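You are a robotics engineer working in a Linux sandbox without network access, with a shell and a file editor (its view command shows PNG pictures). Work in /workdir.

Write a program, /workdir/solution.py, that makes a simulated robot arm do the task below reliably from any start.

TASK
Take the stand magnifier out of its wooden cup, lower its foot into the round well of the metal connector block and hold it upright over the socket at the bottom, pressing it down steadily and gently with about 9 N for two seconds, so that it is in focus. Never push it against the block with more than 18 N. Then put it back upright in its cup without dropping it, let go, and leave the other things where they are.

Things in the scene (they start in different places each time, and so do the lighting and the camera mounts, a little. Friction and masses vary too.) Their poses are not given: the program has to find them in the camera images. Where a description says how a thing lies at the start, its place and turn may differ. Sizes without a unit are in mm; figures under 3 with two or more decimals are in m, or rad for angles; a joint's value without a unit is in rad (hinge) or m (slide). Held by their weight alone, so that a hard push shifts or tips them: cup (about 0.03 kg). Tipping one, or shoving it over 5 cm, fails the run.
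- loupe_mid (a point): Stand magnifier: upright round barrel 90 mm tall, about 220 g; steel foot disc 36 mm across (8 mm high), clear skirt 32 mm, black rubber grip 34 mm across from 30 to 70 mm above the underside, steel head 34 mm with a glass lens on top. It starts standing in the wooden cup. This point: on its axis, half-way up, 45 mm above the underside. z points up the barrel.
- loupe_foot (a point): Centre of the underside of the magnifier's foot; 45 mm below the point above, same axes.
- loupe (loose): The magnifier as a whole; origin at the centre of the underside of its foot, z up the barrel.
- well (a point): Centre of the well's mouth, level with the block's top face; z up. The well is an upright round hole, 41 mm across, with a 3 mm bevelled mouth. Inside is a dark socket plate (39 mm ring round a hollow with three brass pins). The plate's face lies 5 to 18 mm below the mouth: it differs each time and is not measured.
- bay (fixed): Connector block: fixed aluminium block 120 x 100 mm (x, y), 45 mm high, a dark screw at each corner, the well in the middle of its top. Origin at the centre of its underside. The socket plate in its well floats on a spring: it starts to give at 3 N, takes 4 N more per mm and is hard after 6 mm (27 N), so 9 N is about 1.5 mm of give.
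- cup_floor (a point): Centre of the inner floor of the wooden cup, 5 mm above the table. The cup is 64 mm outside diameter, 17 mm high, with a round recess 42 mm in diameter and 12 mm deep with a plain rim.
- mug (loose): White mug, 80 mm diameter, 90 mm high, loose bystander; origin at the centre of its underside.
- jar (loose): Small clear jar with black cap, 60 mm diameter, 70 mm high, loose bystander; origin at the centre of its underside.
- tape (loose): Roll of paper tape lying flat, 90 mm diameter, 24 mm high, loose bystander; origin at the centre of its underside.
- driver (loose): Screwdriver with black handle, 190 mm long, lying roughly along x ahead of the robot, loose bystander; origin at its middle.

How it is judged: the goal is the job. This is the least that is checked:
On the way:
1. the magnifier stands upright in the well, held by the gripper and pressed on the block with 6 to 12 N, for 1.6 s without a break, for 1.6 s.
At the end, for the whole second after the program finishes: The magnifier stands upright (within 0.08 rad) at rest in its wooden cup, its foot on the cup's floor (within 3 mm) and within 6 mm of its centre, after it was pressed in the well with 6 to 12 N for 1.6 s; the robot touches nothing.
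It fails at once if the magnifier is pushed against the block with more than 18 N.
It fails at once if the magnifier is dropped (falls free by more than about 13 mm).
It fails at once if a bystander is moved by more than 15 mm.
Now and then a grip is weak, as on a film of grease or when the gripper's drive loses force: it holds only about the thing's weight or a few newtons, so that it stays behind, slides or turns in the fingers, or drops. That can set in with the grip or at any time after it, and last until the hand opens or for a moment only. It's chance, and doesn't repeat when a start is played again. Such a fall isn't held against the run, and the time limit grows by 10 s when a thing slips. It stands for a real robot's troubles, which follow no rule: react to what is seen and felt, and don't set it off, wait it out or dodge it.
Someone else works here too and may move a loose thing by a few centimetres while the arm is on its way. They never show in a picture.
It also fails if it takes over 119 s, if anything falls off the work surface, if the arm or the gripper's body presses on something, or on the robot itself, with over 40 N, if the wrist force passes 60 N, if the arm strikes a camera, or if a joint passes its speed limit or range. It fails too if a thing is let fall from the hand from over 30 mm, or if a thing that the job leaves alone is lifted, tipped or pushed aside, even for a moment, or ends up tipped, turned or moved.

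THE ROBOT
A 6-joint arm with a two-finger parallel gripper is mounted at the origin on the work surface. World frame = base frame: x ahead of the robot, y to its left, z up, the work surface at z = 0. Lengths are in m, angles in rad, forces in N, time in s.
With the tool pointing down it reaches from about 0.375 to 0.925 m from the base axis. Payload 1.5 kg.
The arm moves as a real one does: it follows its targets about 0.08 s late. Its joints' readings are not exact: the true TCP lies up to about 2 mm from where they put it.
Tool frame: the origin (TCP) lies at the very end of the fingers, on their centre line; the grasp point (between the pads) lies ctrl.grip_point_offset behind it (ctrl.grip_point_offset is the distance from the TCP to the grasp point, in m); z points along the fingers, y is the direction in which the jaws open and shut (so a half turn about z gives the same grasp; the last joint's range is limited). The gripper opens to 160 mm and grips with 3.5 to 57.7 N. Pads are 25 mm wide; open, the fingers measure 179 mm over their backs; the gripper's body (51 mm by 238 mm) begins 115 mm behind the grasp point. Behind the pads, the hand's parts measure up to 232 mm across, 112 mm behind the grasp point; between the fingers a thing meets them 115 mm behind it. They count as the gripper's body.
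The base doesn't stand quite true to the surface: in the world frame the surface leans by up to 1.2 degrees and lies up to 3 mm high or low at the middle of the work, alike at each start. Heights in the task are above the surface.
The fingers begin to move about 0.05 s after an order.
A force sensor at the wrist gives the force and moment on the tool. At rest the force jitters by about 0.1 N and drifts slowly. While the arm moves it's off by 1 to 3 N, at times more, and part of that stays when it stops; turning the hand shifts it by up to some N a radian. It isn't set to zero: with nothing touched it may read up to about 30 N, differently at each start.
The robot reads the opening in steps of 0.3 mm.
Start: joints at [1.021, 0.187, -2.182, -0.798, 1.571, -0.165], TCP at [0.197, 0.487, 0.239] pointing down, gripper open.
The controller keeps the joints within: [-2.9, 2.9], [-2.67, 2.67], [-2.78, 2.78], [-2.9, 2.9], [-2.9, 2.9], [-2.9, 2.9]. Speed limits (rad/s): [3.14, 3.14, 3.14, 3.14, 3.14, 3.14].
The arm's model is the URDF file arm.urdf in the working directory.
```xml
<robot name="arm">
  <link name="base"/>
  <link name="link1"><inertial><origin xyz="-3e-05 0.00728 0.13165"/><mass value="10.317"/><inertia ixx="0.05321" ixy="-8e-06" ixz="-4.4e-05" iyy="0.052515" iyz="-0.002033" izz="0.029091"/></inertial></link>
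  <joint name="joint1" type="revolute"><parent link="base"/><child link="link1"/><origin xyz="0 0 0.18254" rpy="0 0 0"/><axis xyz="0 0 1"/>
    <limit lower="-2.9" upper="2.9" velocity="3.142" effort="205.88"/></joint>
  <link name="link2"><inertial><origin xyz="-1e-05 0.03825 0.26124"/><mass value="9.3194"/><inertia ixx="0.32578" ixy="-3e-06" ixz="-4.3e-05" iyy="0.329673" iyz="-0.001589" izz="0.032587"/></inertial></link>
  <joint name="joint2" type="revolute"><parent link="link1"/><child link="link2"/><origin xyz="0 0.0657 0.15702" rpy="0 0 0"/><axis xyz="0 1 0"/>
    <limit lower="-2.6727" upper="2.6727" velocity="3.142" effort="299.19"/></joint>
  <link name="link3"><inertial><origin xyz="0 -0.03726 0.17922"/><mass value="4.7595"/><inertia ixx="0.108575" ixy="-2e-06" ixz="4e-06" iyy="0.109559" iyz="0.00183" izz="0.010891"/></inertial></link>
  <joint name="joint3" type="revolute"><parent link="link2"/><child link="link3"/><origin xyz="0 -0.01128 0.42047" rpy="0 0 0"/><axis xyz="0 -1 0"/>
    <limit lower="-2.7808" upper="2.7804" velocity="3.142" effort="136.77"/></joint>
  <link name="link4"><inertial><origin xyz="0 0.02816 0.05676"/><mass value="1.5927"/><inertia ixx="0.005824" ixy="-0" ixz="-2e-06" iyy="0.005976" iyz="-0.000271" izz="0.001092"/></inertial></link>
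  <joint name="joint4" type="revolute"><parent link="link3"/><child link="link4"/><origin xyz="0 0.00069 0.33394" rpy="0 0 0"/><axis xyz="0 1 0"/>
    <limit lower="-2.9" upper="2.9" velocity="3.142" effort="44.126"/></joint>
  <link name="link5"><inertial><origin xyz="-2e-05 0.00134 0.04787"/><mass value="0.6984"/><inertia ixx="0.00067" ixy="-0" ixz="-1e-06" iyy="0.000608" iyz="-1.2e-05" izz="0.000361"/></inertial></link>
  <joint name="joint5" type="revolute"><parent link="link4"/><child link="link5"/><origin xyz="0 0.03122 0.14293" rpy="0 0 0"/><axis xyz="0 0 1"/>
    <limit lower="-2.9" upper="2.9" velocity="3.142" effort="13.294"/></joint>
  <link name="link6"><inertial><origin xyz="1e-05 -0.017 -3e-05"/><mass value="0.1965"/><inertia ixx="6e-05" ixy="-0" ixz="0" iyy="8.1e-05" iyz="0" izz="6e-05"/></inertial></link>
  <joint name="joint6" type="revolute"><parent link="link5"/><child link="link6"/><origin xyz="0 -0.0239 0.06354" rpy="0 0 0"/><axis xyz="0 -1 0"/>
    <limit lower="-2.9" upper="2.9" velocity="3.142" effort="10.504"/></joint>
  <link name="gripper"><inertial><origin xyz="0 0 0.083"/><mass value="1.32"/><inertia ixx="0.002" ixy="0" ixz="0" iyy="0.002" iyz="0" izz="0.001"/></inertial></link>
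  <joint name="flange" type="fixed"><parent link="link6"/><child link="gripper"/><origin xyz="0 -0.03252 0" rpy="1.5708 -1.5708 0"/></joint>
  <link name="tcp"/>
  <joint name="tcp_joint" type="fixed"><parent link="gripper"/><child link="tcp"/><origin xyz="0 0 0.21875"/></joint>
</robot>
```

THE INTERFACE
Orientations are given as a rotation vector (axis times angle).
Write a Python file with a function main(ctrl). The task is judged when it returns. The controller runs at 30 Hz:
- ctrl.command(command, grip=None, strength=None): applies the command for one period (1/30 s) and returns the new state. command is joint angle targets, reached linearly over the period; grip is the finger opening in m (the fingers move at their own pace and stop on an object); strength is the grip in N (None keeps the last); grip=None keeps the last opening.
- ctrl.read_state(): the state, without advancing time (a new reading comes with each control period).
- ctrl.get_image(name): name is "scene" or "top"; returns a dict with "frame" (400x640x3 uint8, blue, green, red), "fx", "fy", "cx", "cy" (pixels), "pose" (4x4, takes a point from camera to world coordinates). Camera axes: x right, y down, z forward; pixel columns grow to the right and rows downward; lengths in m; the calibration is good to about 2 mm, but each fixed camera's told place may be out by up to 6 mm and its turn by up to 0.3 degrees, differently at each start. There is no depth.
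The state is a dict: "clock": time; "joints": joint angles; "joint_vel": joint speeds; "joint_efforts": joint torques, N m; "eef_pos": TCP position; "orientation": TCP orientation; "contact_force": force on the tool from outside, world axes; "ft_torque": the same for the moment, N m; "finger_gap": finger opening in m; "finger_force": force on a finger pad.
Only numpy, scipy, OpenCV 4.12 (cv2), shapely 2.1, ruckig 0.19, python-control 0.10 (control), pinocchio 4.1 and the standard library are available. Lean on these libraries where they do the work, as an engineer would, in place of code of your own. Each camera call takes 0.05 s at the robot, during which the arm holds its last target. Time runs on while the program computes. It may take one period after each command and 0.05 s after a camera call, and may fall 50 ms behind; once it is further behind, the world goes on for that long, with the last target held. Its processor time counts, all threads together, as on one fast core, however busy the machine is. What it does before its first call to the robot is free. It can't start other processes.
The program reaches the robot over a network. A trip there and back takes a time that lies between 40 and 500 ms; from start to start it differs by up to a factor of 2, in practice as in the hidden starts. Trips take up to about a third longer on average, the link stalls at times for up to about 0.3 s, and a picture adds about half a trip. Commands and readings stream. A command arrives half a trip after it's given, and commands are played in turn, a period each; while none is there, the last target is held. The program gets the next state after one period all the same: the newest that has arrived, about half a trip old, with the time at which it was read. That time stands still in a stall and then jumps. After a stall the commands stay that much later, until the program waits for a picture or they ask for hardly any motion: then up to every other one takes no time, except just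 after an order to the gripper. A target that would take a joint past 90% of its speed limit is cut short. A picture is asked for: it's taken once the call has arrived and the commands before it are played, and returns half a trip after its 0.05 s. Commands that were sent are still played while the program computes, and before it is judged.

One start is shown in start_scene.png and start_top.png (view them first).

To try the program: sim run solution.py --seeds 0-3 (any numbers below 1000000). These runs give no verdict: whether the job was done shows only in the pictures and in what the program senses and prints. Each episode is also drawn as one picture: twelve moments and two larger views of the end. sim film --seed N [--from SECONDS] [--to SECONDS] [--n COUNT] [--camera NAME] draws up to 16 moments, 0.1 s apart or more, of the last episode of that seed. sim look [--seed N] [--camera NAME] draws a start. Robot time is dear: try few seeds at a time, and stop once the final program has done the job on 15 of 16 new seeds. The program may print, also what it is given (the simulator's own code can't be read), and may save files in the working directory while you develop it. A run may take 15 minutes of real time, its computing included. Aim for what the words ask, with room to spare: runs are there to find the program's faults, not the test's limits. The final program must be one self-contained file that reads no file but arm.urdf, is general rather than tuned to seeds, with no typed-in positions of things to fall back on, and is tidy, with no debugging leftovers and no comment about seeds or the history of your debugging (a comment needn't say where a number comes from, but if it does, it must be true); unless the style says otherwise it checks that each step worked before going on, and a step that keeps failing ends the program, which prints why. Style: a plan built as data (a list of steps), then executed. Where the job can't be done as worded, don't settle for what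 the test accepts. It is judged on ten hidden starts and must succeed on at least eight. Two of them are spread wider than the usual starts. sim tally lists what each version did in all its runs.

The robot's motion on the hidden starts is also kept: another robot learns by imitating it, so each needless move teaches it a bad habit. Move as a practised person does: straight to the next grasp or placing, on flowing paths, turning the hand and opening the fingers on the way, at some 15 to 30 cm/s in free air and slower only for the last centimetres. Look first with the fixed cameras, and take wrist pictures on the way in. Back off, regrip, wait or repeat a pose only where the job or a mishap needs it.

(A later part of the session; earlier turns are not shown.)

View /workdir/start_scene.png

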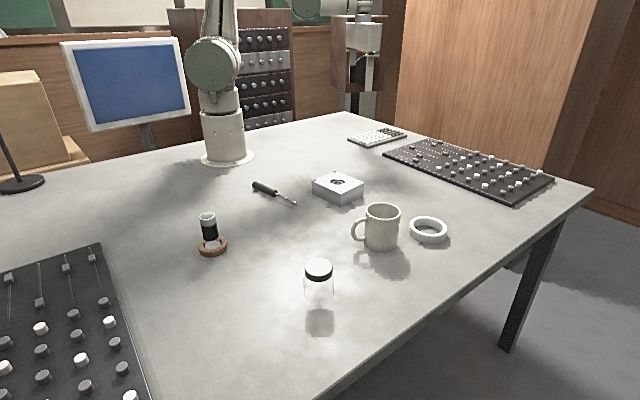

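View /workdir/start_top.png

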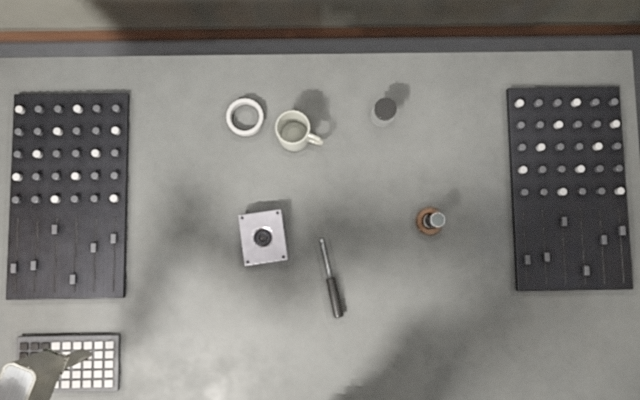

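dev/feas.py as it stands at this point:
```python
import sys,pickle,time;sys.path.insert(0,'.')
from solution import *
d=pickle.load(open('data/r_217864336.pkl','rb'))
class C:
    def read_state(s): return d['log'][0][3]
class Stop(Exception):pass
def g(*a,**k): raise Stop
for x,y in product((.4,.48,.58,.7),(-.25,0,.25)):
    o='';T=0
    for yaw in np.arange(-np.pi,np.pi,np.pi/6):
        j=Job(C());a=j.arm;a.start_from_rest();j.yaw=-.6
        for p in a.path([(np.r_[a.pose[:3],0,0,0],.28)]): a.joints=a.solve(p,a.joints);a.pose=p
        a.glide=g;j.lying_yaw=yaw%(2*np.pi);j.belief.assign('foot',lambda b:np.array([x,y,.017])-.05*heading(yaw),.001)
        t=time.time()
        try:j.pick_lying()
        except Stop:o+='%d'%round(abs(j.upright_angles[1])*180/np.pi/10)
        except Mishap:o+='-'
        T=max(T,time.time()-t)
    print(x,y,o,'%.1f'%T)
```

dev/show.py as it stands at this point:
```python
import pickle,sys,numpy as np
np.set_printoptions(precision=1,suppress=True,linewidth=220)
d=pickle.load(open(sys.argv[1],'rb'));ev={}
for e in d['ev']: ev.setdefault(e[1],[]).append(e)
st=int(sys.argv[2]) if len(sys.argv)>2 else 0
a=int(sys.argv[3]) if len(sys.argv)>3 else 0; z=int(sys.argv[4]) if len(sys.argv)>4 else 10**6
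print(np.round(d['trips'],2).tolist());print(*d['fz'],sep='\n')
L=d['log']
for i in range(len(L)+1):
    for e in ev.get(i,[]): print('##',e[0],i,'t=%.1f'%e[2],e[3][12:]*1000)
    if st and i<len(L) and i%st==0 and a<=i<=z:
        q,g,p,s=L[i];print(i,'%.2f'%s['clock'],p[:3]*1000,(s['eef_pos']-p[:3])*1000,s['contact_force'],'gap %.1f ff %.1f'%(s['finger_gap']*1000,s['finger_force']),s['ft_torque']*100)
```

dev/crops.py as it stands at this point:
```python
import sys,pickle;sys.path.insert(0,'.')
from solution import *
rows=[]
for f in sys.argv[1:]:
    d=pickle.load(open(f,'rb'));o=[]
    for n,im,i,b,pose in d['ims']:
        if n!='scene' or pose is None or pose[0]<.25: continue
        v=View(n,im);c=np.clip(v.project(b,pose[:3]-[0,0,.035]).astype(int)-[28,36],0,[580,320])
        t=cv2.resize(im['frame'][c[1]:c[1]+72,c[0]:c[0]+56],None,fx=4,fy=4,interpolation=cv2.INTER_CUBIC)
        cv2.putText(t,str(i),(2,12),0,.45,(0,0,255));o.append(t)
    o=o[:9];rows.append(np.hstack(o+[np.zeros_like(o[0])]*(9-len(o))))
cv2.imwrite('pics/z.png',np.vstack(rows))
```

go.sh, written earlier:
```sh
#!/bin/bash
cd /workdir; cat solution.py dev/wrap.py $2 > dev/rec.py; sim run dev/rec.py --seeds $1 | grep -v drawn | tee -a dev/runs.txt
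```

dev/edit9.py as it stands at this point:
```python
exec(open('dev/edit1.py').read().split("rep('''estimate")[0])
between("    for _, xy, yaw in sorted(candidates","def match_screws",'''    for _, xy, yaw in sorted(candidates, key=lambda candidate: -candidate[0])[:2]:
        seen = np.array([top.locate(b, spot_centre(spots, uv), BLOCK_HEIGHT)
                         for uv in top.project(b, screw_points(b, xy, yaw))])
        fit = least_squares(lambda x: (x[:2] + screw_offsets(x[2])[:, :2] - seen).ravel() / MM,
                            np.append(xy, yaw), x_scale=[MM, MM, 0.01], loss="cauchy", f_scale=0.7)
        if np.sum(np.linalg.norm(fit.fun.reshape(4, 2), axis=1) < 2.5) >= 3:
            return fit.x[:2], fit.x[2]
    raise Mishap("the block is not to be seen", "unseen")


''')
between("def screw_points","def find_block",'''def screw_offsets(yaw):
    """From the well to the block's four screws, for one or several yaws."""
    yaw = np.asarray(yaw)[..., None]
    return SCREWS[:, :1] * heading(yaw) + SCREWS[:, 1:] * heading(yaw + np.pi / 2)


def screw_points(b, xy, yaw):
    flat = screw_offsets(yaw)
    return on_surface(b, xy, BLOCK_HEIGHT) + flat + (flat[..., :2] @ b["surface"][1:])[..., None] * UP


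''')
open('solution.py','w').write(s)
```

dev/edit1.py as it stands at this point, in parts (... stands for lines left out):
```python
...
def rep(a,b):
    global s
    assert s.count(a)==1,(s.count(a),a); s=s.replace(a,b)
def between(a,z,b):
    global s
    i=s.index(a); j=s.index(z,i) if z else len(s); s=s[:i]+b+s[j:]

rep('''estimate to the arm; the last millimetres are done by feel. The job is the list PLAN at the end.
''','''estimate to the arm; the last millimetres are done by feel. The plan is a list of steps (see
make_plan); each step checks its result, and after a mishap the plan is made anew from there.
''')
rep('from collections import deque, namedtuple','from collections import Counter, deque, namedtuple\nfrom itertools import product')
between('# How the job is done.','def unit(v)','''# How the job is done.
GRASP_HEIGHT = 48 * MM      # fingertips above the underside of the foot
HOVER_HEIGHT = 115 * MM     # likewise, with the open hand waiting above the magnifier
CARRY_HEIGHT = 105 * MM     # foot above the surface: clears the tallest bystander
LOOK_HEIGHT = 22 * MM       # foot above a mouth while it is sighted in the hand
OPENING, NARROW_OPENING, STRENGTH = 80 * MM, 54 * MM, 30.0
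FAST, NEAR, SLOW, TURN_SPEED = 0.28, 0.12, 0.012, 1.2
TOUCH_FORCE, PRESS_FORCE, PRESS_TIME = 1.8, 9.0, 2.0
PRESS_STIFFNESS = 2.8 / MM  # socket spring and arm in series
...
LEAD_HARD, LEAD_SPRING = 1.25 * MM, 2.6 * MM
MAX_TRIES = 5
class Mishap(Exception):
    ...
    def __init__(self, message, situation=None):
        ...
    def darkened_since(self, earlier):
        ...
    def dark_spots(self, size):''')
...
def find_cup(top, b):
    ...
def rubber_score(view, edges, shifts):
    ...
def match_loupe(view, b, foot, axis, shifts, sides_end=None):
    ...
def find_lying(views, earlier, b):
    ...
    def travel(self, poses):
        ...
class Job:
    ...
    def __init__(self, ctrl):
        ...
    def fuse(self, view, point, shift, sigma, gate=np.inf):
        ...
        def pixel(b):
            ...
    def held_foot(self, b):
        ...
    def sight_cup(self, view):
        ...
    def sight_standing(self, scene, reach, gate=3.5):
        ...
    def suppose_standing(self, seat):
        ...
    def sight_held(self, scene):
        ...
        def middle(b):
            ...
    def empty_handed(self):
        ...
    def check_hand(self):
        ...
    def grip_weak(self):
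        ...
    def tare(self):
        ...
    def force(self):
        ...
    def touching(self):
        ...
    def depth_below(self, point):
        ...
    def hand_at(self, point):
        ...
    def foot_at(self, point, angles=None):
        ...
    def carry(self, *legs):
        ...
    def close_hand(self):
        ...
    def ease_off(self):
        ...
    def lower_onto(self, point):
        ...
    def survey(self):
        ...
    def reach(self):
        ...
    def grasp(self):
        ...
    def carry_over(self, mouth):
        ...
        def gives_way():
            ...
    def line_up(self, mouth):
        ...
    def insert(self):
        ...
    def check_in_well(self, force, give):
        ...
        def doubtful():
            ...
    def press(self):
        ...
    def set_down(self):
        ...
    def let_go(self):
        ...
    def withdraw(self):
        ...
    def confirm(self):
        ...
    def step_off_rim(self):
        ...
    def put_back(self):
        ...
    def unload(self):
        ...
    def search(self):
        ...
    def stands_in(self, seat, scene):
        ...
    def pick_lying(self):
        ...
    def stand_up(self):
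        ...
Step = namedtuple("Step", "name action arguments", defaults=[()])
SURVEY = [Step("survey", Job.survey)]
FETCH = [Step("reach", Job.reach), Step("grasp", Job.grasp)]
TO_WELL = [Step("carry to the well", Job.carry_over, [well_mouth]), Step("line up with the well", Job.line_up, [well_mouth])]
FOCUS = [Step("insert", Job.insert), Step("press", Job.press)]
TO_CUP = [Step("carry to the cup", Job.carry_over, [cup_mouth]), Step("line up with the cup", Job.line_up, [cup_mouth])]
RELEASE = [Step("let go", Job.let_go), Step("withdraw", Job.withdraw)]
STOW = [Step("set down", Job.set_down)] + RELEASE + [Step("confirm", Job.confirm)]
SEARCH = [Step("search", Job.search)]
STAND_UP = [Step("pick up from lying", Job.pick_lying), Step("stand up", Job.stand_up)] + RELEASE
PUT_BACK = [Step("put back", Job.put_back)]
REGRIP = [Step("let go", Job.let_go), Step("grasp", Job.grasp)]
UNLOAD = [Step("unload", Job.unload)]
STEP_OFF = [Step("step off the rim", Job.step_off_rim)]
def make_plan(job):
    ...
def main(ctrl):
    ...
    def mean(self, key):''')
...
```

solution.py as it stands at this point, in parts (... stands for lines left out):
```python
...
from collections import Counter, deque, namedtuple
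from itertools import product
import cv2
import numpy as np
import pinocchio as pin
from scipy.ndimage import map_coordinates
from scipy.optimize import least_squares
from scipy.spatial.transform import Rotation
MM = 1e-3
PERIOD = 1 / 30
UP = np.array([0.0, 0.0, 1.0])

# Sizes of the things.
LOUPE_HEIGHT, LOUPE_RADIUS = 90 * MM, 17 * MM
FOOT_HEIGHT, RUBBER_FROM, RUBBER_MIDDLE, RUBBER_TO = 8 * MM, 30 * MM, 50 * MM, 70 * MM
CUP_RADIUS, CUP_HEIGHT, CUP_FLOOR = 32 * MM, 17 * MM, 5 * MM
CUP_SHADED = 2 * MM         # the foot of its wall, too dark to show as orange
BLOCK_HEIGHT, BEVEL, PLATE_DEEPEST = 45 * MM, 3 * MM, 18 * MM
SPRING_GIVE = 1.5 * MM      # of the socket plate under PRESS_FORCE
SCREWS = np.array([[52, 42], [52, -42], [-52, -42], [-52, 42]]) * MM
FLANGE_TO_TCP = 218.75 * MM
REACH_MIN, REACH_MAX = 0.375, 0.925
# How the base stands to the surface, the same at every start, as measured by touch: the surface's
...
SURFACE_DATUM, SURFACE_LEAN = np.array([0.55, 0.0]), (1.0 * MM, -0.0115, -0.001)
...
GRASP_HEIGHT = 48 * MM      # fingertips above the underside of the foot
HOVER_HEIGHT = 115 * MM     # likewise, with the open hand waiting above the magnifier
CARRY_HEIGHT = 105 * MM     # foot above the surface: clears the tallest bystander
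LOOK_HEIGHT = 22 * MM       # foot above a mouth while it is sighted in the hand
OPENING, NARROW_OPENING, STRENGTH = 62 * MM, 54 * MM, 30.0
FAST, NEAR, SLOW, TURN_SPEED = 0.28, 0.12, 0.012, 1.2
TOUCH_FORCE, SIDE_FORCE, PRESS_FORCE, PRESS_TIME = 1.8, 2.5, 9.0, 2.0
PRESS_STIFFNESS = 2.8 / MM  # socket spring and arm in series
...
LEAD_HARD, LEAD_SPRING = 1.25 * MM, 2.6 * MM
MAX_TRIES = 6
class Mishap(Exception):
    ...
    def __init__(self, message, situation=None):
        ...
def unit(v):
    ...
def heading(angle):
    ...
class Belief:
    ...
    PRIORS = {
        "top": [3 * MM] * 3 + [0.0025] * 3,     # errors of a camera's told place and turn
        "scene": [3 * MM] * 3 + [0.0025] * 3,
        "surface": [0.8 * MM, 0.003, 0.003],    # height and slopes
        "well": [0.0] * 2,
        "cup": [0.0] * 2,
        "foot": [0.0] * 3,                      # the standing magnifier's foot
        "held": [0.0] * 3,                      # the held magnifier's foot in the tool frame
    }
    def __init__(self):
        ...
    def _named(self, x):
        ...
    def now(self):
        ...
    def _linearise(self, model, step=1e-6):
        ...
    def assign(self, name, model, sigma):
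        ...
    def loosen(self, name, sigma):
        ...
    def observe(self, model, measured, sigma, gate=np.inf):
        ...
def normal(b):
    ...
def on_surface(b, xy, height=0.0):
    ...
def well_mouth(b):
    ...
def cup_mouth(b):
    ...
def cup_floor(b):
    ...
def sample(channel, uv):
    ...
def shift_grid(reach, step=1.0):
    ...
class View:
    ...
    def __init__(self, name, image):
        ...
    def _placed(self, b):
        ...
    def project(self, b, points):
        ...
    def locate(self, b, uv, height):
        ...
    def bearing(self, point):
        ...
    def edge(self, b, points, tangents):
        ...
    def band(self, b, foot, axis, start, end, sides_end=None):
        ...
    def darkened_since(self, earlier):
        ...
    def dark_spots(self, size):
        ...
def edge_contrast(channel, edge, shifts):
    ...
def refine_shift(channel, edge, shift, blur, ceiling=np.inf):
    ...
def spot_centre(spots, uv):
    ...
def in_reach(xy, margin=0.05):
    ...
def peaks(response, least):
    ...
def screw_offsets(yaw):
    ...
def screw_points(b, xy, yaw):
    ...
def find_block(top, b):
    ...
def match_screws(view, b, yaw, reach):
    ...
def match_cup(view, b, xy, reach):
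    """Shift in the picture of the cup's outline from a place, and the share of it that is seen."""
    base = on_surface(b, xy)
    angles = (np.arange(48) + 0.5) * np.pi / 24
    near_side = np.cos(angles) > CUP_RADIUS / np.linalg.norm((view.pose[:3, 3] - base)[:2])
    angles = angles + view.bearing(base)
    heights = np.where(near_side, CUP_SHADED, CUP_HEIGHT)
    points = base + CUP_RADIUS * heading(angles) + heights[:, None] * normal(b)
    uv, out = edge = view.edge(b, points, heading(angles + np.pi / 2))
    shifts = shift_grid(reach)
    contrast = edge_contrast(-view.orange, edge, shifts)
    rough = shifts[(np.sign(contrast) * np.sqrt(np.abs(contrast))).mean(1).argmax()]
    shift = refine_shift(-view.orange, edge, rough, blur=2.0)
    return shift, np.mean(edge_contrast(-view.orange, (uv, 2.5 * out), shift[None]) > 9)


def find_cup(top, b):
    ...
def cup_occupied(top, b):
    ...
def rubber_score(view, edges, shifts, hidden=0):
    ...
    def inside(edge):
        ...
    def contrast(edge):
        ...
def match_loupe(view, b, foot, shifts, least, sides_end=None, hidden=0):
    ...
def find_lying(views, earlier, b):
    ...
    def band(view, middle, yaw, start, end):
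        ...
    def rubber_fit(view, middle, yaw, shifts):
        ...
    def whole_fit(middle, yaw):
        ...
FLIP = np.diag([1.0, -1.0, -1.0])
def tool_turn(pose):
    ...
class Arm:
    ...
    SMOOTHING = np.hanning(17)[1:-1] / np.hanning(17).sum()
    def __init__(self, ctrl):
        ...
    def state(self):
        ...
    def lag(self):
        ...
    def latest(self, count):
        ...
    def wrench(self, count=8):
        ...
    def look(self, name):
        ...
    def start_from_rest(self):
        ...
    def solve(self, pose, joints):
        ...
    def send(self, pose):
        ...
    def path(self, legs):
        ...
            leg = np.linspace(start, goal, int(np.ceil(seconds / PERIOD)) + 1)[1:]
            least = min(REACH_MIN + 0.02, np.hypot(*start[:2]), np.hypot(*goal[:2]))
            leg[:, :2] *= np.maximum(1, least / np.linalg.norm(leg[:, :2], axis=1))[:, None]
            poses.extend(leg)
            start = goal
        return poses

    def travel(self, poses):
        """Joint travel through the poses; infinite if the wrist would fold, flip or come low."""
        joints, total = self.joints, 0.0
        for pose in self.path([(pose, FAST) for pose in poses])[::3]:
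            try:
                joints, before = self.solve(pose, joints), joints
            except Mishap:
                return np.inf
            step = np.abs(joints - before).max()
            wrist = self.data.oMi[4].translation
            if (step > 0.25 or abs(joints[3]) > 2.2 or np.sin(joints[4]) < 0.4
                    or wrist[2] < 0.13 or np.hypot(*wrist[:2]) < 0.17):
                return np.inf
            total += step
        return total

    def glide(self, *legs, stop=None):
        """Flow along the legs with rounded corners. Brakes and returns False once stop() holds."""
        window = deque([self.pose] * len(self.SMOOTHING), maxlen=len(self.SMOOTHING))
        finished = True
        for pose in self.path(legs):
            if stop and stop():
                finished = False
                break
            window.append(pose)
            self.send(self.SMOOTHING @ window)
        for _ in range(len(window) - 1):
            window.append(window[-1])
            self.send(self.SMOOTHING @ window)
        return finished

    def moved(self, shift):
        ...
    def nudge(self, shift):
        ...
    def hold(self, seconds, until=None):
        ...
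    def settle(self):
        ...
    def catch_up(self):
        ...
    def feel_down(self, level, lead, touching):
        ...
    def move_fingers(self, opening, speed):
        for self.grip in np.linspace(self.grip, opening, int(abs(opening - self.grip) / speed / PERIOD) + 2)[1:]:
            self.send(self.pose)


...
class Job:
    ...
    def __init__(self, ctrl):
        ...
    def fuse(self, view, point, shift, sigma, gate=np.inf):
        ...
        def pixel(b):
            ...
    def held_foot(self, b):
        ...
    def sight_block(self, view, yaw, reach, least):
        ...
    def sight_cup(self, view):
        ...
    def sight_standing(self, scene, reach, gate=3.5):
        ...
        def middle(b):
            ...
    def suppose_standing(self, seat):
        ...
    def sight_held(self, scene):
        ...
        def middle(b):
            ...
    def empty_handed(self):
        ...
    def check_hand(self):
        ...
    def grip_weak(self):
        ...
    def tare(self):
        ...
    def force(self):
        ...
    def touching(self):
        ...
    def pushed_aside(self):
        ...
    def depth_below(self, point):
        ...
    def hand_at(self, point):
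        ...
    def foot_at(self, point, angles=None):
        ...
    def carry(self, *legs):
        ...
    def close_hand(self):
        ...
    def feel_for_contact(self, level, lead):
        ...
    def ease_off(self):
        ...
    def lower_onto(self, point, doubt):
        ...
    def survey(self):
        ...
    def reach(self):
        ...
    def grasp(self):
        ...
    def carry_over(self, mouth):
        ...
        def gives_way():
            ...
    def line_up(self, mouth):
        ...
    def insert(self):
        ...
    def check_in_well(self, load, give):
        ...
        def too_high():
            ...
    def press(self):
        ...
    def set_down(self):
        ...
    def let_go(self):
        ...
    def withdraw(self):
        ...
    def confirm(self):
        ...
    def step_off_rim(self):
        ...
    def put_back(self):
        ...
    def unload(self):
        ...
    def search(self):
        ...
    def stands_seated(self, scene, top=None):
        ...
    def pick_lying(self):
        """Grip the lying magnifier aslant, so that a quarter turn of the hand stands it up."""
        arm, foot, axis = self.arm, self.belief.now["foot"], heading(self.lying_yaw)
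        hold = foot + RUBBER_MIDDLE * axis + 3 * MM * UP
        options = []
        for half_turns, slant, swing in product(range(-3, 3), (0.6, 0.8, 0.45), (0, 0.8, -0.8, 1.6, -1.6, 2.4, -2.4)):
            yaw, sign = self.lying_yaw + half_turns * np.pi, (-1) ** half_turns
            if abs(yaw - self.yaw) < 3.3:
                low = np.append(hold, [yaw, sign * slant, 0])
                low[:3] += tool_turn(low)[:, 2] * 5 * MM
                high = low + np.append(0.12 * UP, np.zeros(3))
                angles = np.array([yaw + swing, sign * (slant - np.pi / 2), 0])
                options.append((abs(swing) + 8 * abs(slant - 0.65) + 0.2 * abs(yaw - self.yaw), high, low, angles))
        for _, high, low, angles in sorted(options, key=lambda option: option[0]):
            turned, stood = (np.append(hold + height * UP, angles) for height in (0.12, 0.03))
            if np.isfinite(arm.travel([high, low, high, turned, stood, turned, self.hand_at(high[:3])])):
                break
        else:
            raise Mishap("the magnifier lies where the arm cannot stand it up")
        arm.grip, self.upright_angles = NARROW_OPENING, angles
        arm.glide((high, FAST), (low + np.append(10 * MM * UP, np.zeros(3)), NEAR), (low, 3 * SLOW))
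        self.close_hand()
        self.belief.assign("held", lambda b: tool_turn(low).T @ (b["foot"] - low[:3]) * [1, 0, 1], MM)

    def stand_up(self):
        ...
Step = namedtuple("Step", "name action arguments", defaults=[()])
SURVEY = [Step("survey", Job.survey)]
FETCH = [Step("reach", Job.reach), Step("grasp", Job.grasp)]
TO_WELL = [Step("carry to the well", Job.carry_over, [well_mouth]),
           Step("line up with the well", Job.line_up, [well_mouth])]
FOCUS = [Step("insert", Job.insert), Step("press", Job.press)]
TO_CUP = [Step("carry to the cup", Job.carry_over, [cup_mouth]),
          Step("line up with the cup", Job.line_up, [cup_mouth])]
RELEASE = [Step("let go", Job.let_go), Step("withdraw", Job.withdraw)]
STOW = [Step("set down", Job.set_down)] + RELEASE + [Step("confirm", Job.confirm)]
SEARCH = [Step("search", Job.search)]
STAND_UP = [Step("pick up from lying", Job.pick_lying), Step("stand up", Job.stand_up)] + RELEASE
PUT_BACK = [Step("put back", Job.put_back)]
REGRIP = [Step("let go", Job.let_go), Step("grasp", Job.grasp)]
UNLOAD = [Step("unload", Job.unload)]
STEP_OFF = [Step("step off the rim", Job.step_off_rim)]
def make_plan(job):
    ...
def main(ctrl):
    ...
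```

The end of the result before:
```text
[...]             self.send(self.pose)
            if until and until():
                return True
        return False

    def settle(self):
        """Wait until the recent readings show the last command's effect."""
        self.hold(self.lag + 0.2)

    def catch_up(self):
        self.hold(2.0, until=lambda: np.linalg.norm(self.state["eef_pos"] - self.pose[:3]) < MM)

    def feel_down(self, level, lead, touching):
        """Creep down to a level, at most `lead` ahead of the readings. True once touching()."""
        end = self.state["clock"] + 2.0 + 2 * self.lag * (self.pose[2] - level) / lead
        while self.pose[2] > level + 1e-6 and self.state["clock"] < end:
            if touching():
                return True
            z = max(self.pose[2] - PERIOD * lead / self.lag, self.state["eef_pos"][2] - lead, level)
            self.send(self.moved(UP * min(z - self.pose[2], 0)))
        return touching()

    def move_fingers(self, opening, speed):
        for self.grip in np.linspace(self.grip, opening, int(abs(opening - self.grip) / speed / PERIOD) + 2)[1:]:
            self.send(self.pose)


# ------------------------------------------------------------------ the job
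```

```bash
cd /workdir; cat > dev/edit11.py <<'E'
exec(open('dev/edit1.py').read().split("rep('''estimate")[0])
between("    def travel(self","    def glide(self",'''    def can_follow(self, poses):
        """True if the arm gets through the poses without the wrist folding, flipping or coming low."""
        joints = self.joints
        for pose in self.path([(pose, FAST) for pose in poses])[::3]:
            try:
                joints, before = self.solve(pose, joints), joints
            except Mishap:
                return False
            wrist = self.data.oMi[4].translation
            if (np.abs(joints - before).max() > 0.25 or abs(joints[3]) > 2.2 or np.sin(joints[4]) < 0.4
                    or wrist[2] < 0.13 or np.hypot(*wrist[:2]) < 0.17):
                return False
        return True

''')
rep("if np.isfinite(arm.travel([high, low, high, turned, stood, turned, self.hand_at(high[:3])])):","if arm.can_follow([high, low, high, turned, stood, turned, self.hand_at(high[:3])]):")
rep('''        for self.grip in np.linspace(self.grip, opening, int(abs(opening - self.grip) / speed / PERIOD) + 2)[1:]:
''','''        for grip in np.linspace(self.grip, opening, int(abs(opening - self.grip) / speed / PERIOD) + 2)[1:]:
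            self.grip = grip
''')
rep("CUP_SHADED = 2 * MM         # the foot of its wall, too dark to show as orange","CUP_OUTLINE = 2 * MM        # height at which its orange outline is taken to end")
rep("near_side, CUP_SHADED,","near_side, CUP_OUTLINE,")
rep('''        options = []
        for half_turns''','''        options = []    # (cost, pose above, pose at the grip, angles when upright)
        for half_turns''')
open('solution.py','w').write(s)
E
python dev/edit11.py; python dev/feas.py | head -3; md5sum solution.py; sim run solution.py --seeds 200-207 | tee dev/final1.txt
```

```text
0.4 -0.25 -46466666--- 0.1
0.4 0 ---44---44-- 0.1
0.4 0.25 ---46666466- 0.1
a2179fc219140c5ae7b70a8dcd4c8121  solution.py
seed 200: ran (31.54 s, 0.15 s of it while the program computed)
  peaks (forces smoothed over 0.04 s; joint_speed as a share of its limit): {'wrist_N': 7.19, 'joint_speed': 0.21}
  printed:
    pressed with 8.7 N, 6.1 mm down the well
    done: the magnifier was pressed in the well and stands in its cup again
seed 201: ran (32.23 s, 0.15 s of it while the program computed)
  peaks (forces smoothed over 0.04 s; joint_speed as a share of its limit): {'wrist_N': 8.65, 'joint_speed': 0.24}
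  printed:
    pressed with 8.5 N, 19.5 mm down the well
    done: the magnifier was pressed in the well and stands in its cup again
seed 202: ran (30.63 s, 0.14 s of it while the program computed)
  peaks (forces smoothed over 0.04 s; joint_speed as a share of its limit): {'wrist_N': 8.72, 'joint_speed': 0.27}
  printed:
    pressed with 9.1 N, 14.0 mm down the well
    done: the magnifier was pressed in the well and stands in its cup again
seed 203: ran (32.42 s, 0.15 s of it while the program computed)
  peaks (forces smoothed over 0.04 s; joint_speed as a share of its limit): {'wrist_N': 7.68, 'joint_speed': 0.22}
  printed:
    pressed with 8.5 N, 7.6 mm down the well
    done: the magnifier was pressed in the well and stands in its cup again
seed 204: ran (40.3 s, 0.07 s of it while the program computed)
  peaks (forces smoothed over 0.04 s; joint_speed as a share of its limit): {'wrist_N': 9.83, 'joint_speed': 0.22}
  printed:
    pressed with 9.0 N, 16.9 mm down the well
    the magnifier has slid by -0 mm
    set down: the foot bears on the cup's rim
    done: the magnifier was pressed in the well and stands in its cup again
seed 205: ran (28.43 s, 0.14 s of it while the program computed)
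  peaks (forces smoothed over 0.04 s; joint_speed as a share of its limit): {'wrist_N': 7.09, 'joint_speed': 0.22}
  printed:
    pressed with 8.2 N, 7.5 mm down the well
    done: the magnifier was pressed in the well and stands in its cup again
seed 206: ran (34.38 s, 0.09 s of it while the program computed)
  peaks (forces smoothed over 0.04 s; joint_speed as a share of its limit): {'wrist_N': 6.88, 'joint_speed': 0.23}
  printed:
    pressed with 8.4 N, 18.0 mm down the well
    done: the magnifier was pressed in the well and stands in its cup again
seed 207: ran (28.18 s, 0.09 s of it while the program computed)
  peaks (forces smoothed over 0.04 s; joint_speed as a share of its limit): {'wrist_N': 7.95, 'joint_speed': 0.2}
  printed:
    pressed with 8.9 N, 11.2 mm down the well
    done: the magnifier was pressed in the well and stands in its cup again
seed 200 drawn, picture: /workdir/pics/film_45_200.png
seed 201 drawn, picture: /workdir/pics/film_45_201.png
seed 202 drawn, picture: /workdir/pics/film_45_202.png
seed 203 drawn, picture: /workdir/pics/film_45_203.png
seed 204 drawn, picture: /workdir/pics/film_45_204.png
seed 205 drawn, picture: /workdir/pics/film_45_205.png
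seed 206 drawn, picture: /workdir/pics/film_45_206.png
seed 207 drawn, picture: /workdir/pics/film_45_207.png
8 run
```

```bash
cd /workdir; dev/go.sh 204; f=$(grep -o 'data/r_.*pkl' dev/runs.txt | tail -1); python dev/show.py $f; python dev/crops.py $f; python -c "
import cv2;a=cv2.imread('pics/z.png')[:,:1120];cv2.imwrite('pics/z.png',cv2.resize(a,None,fx=1.7,fy=1.7))"
```

View /workdir/pics/z.png

```text
seed 204: ran (40.37 s, 0.14 s of it while the program computed)
  peaks (forces smoothed over 0.04 s; joint_speed as a share of its limit): {'wrist_N': 9.83, 'joint_speed': 0.22}
  printed:
    pressed with 9.0 N, 16.9 mm down the well
    the magnifier has slid by -0 mm
    set down: the foot bears on the cup's rim
    done: the magnifier was pressed in the well and stands in its cup again
    data/r_218895075.pkl
1 run
[0.46, 0.47, 0.49, 0.46, 0.48, 0.44, 0.47, 0.49]
('survey', 'top', 'cup_mouth', [-0.06, 0.03], True)
('survey', 'top', 'well_mouth', [-0.0, -0.0], True)
('survey', 'scene', 'well_mouth', [-0.65, -0.54], True)
('survey', 'scene', 'middle', [1.22, -0.89], True)
('reach', 'scene', 'middle', [0.03, 0.02], True)
('line up with the well', 'scene', 'middle', [-0.16, 0.11], True)
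('press', 'top', 'cup_mouth', [-0.29, 0.25], True)
('line up with the cup', 'scene', 'middle', [-2.39, 0.41], True)
('line up with the cup', 'scene', 'cup_mouth', [0.47, 0.31], True)
('set down', 'scene', 'middle', [1.49, -0.55], False)
('set down', 'scene', 'middle', [1.49, -0.55], True)
('confirm', 'scene', 'cup_mouth', [1.0, -0.06], True)
('confirm', 'scene', 'middle', [0.48, 0.03], True)
## survey 0 t=0.0 [  1.  -11.5  -1.    0.    0.    0.    0.    0.    0.    0.    0.    0.    0. ]
## reach 0 t=1.3 [   1.1  -11.4   -1.8  556.7  333.5  584.6 -205.2  584.7 -205.1    6.     0.     0.     0. ]
## grasp 100 t=5.5 [   1.1  -11.4   -1.7  556.7  333.5  584.6 -205.2  584.7 -205.     6.     0.     0.     0. ]
## carry to the well 163 t=7.5 [   1.1  -11.4   -1.7  556.7  333.5  584.6 -205.2  585.2 -204.7    6.2   -0.3    0.    48. ]
## line up with the well 257 t=10.7 [   1.1  -11.4   -1.7  556.7  333.5  584.6 -205.2  585.2 -204.7    6.2   -0.3    0.    48. ]
## insert 299 t=12.8 [   1.1  -11.4   -1.5  556.8  333.9  584.7 -204.9  585.  -204.6    6.1   -0.5    0.    48.1]
## press 526 t=20.4 [   1.1  -11.4   -1.5  556.8  333.9  584.7 -204.9  585.  -204.6    6.1   -0.5    0.    48.1]
## carry to the cup 556 t=22.2 [   1.1  -11.4   -1.4  556.8  333.9  584.2 -204.3  585.  -204.6    6.1   -0.5    0.    48.1]
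## line up with the cup 652 t=25.4 [   1.1  -11.4   -1.4  556.8  333.9  584.2 -204.3  558.1  334.4   28.6   -0.5    0.    48.1]
## set down 689 t=27.4 [   1.4  -11.3   -1.9  560.   332.8  588.9 -204.   560.7  331.4   28.8    3.8    1.    48.1]
## step off the rim 756 t=30.3 [   1.3  -11.3   -1.9  559.3  333.   588.  -204.1  560.2  332.    28.7    1.4   -0.1   47.9]
## set down 792 t=31.5 [   1.3  -11.3   -1.8  559.3  333.   587.5 -205.9  560.2  332.    28.7    1.4   -0.1   47.9]
## let go 950 t=36.8 [   1.3  -11.3   -1.8  559.3  333.   587.5 -205.9  560.2  332.    28.7    1.4   -0.1   47.9]
## withdraw 958 t=37.1 [   1.3  -11.3   -1.8  559.3  333.   587.5 -205.9  588.3 -206.2    6.2    1.4   -0.1   47.9]
## confirm 985 t=38.0 [   1.3  -11.3   -1.8  559.3  333.   587.5 -205.9  588.3 -206.2    6.2    1.4   -0.1   47.9]
## end 985 t=38.8 [   1.3  -11.    -1.5  559.3  333.   589.1 -205.2  589.6 -204.5    6.2    0.4   -0.1   48.4]
```

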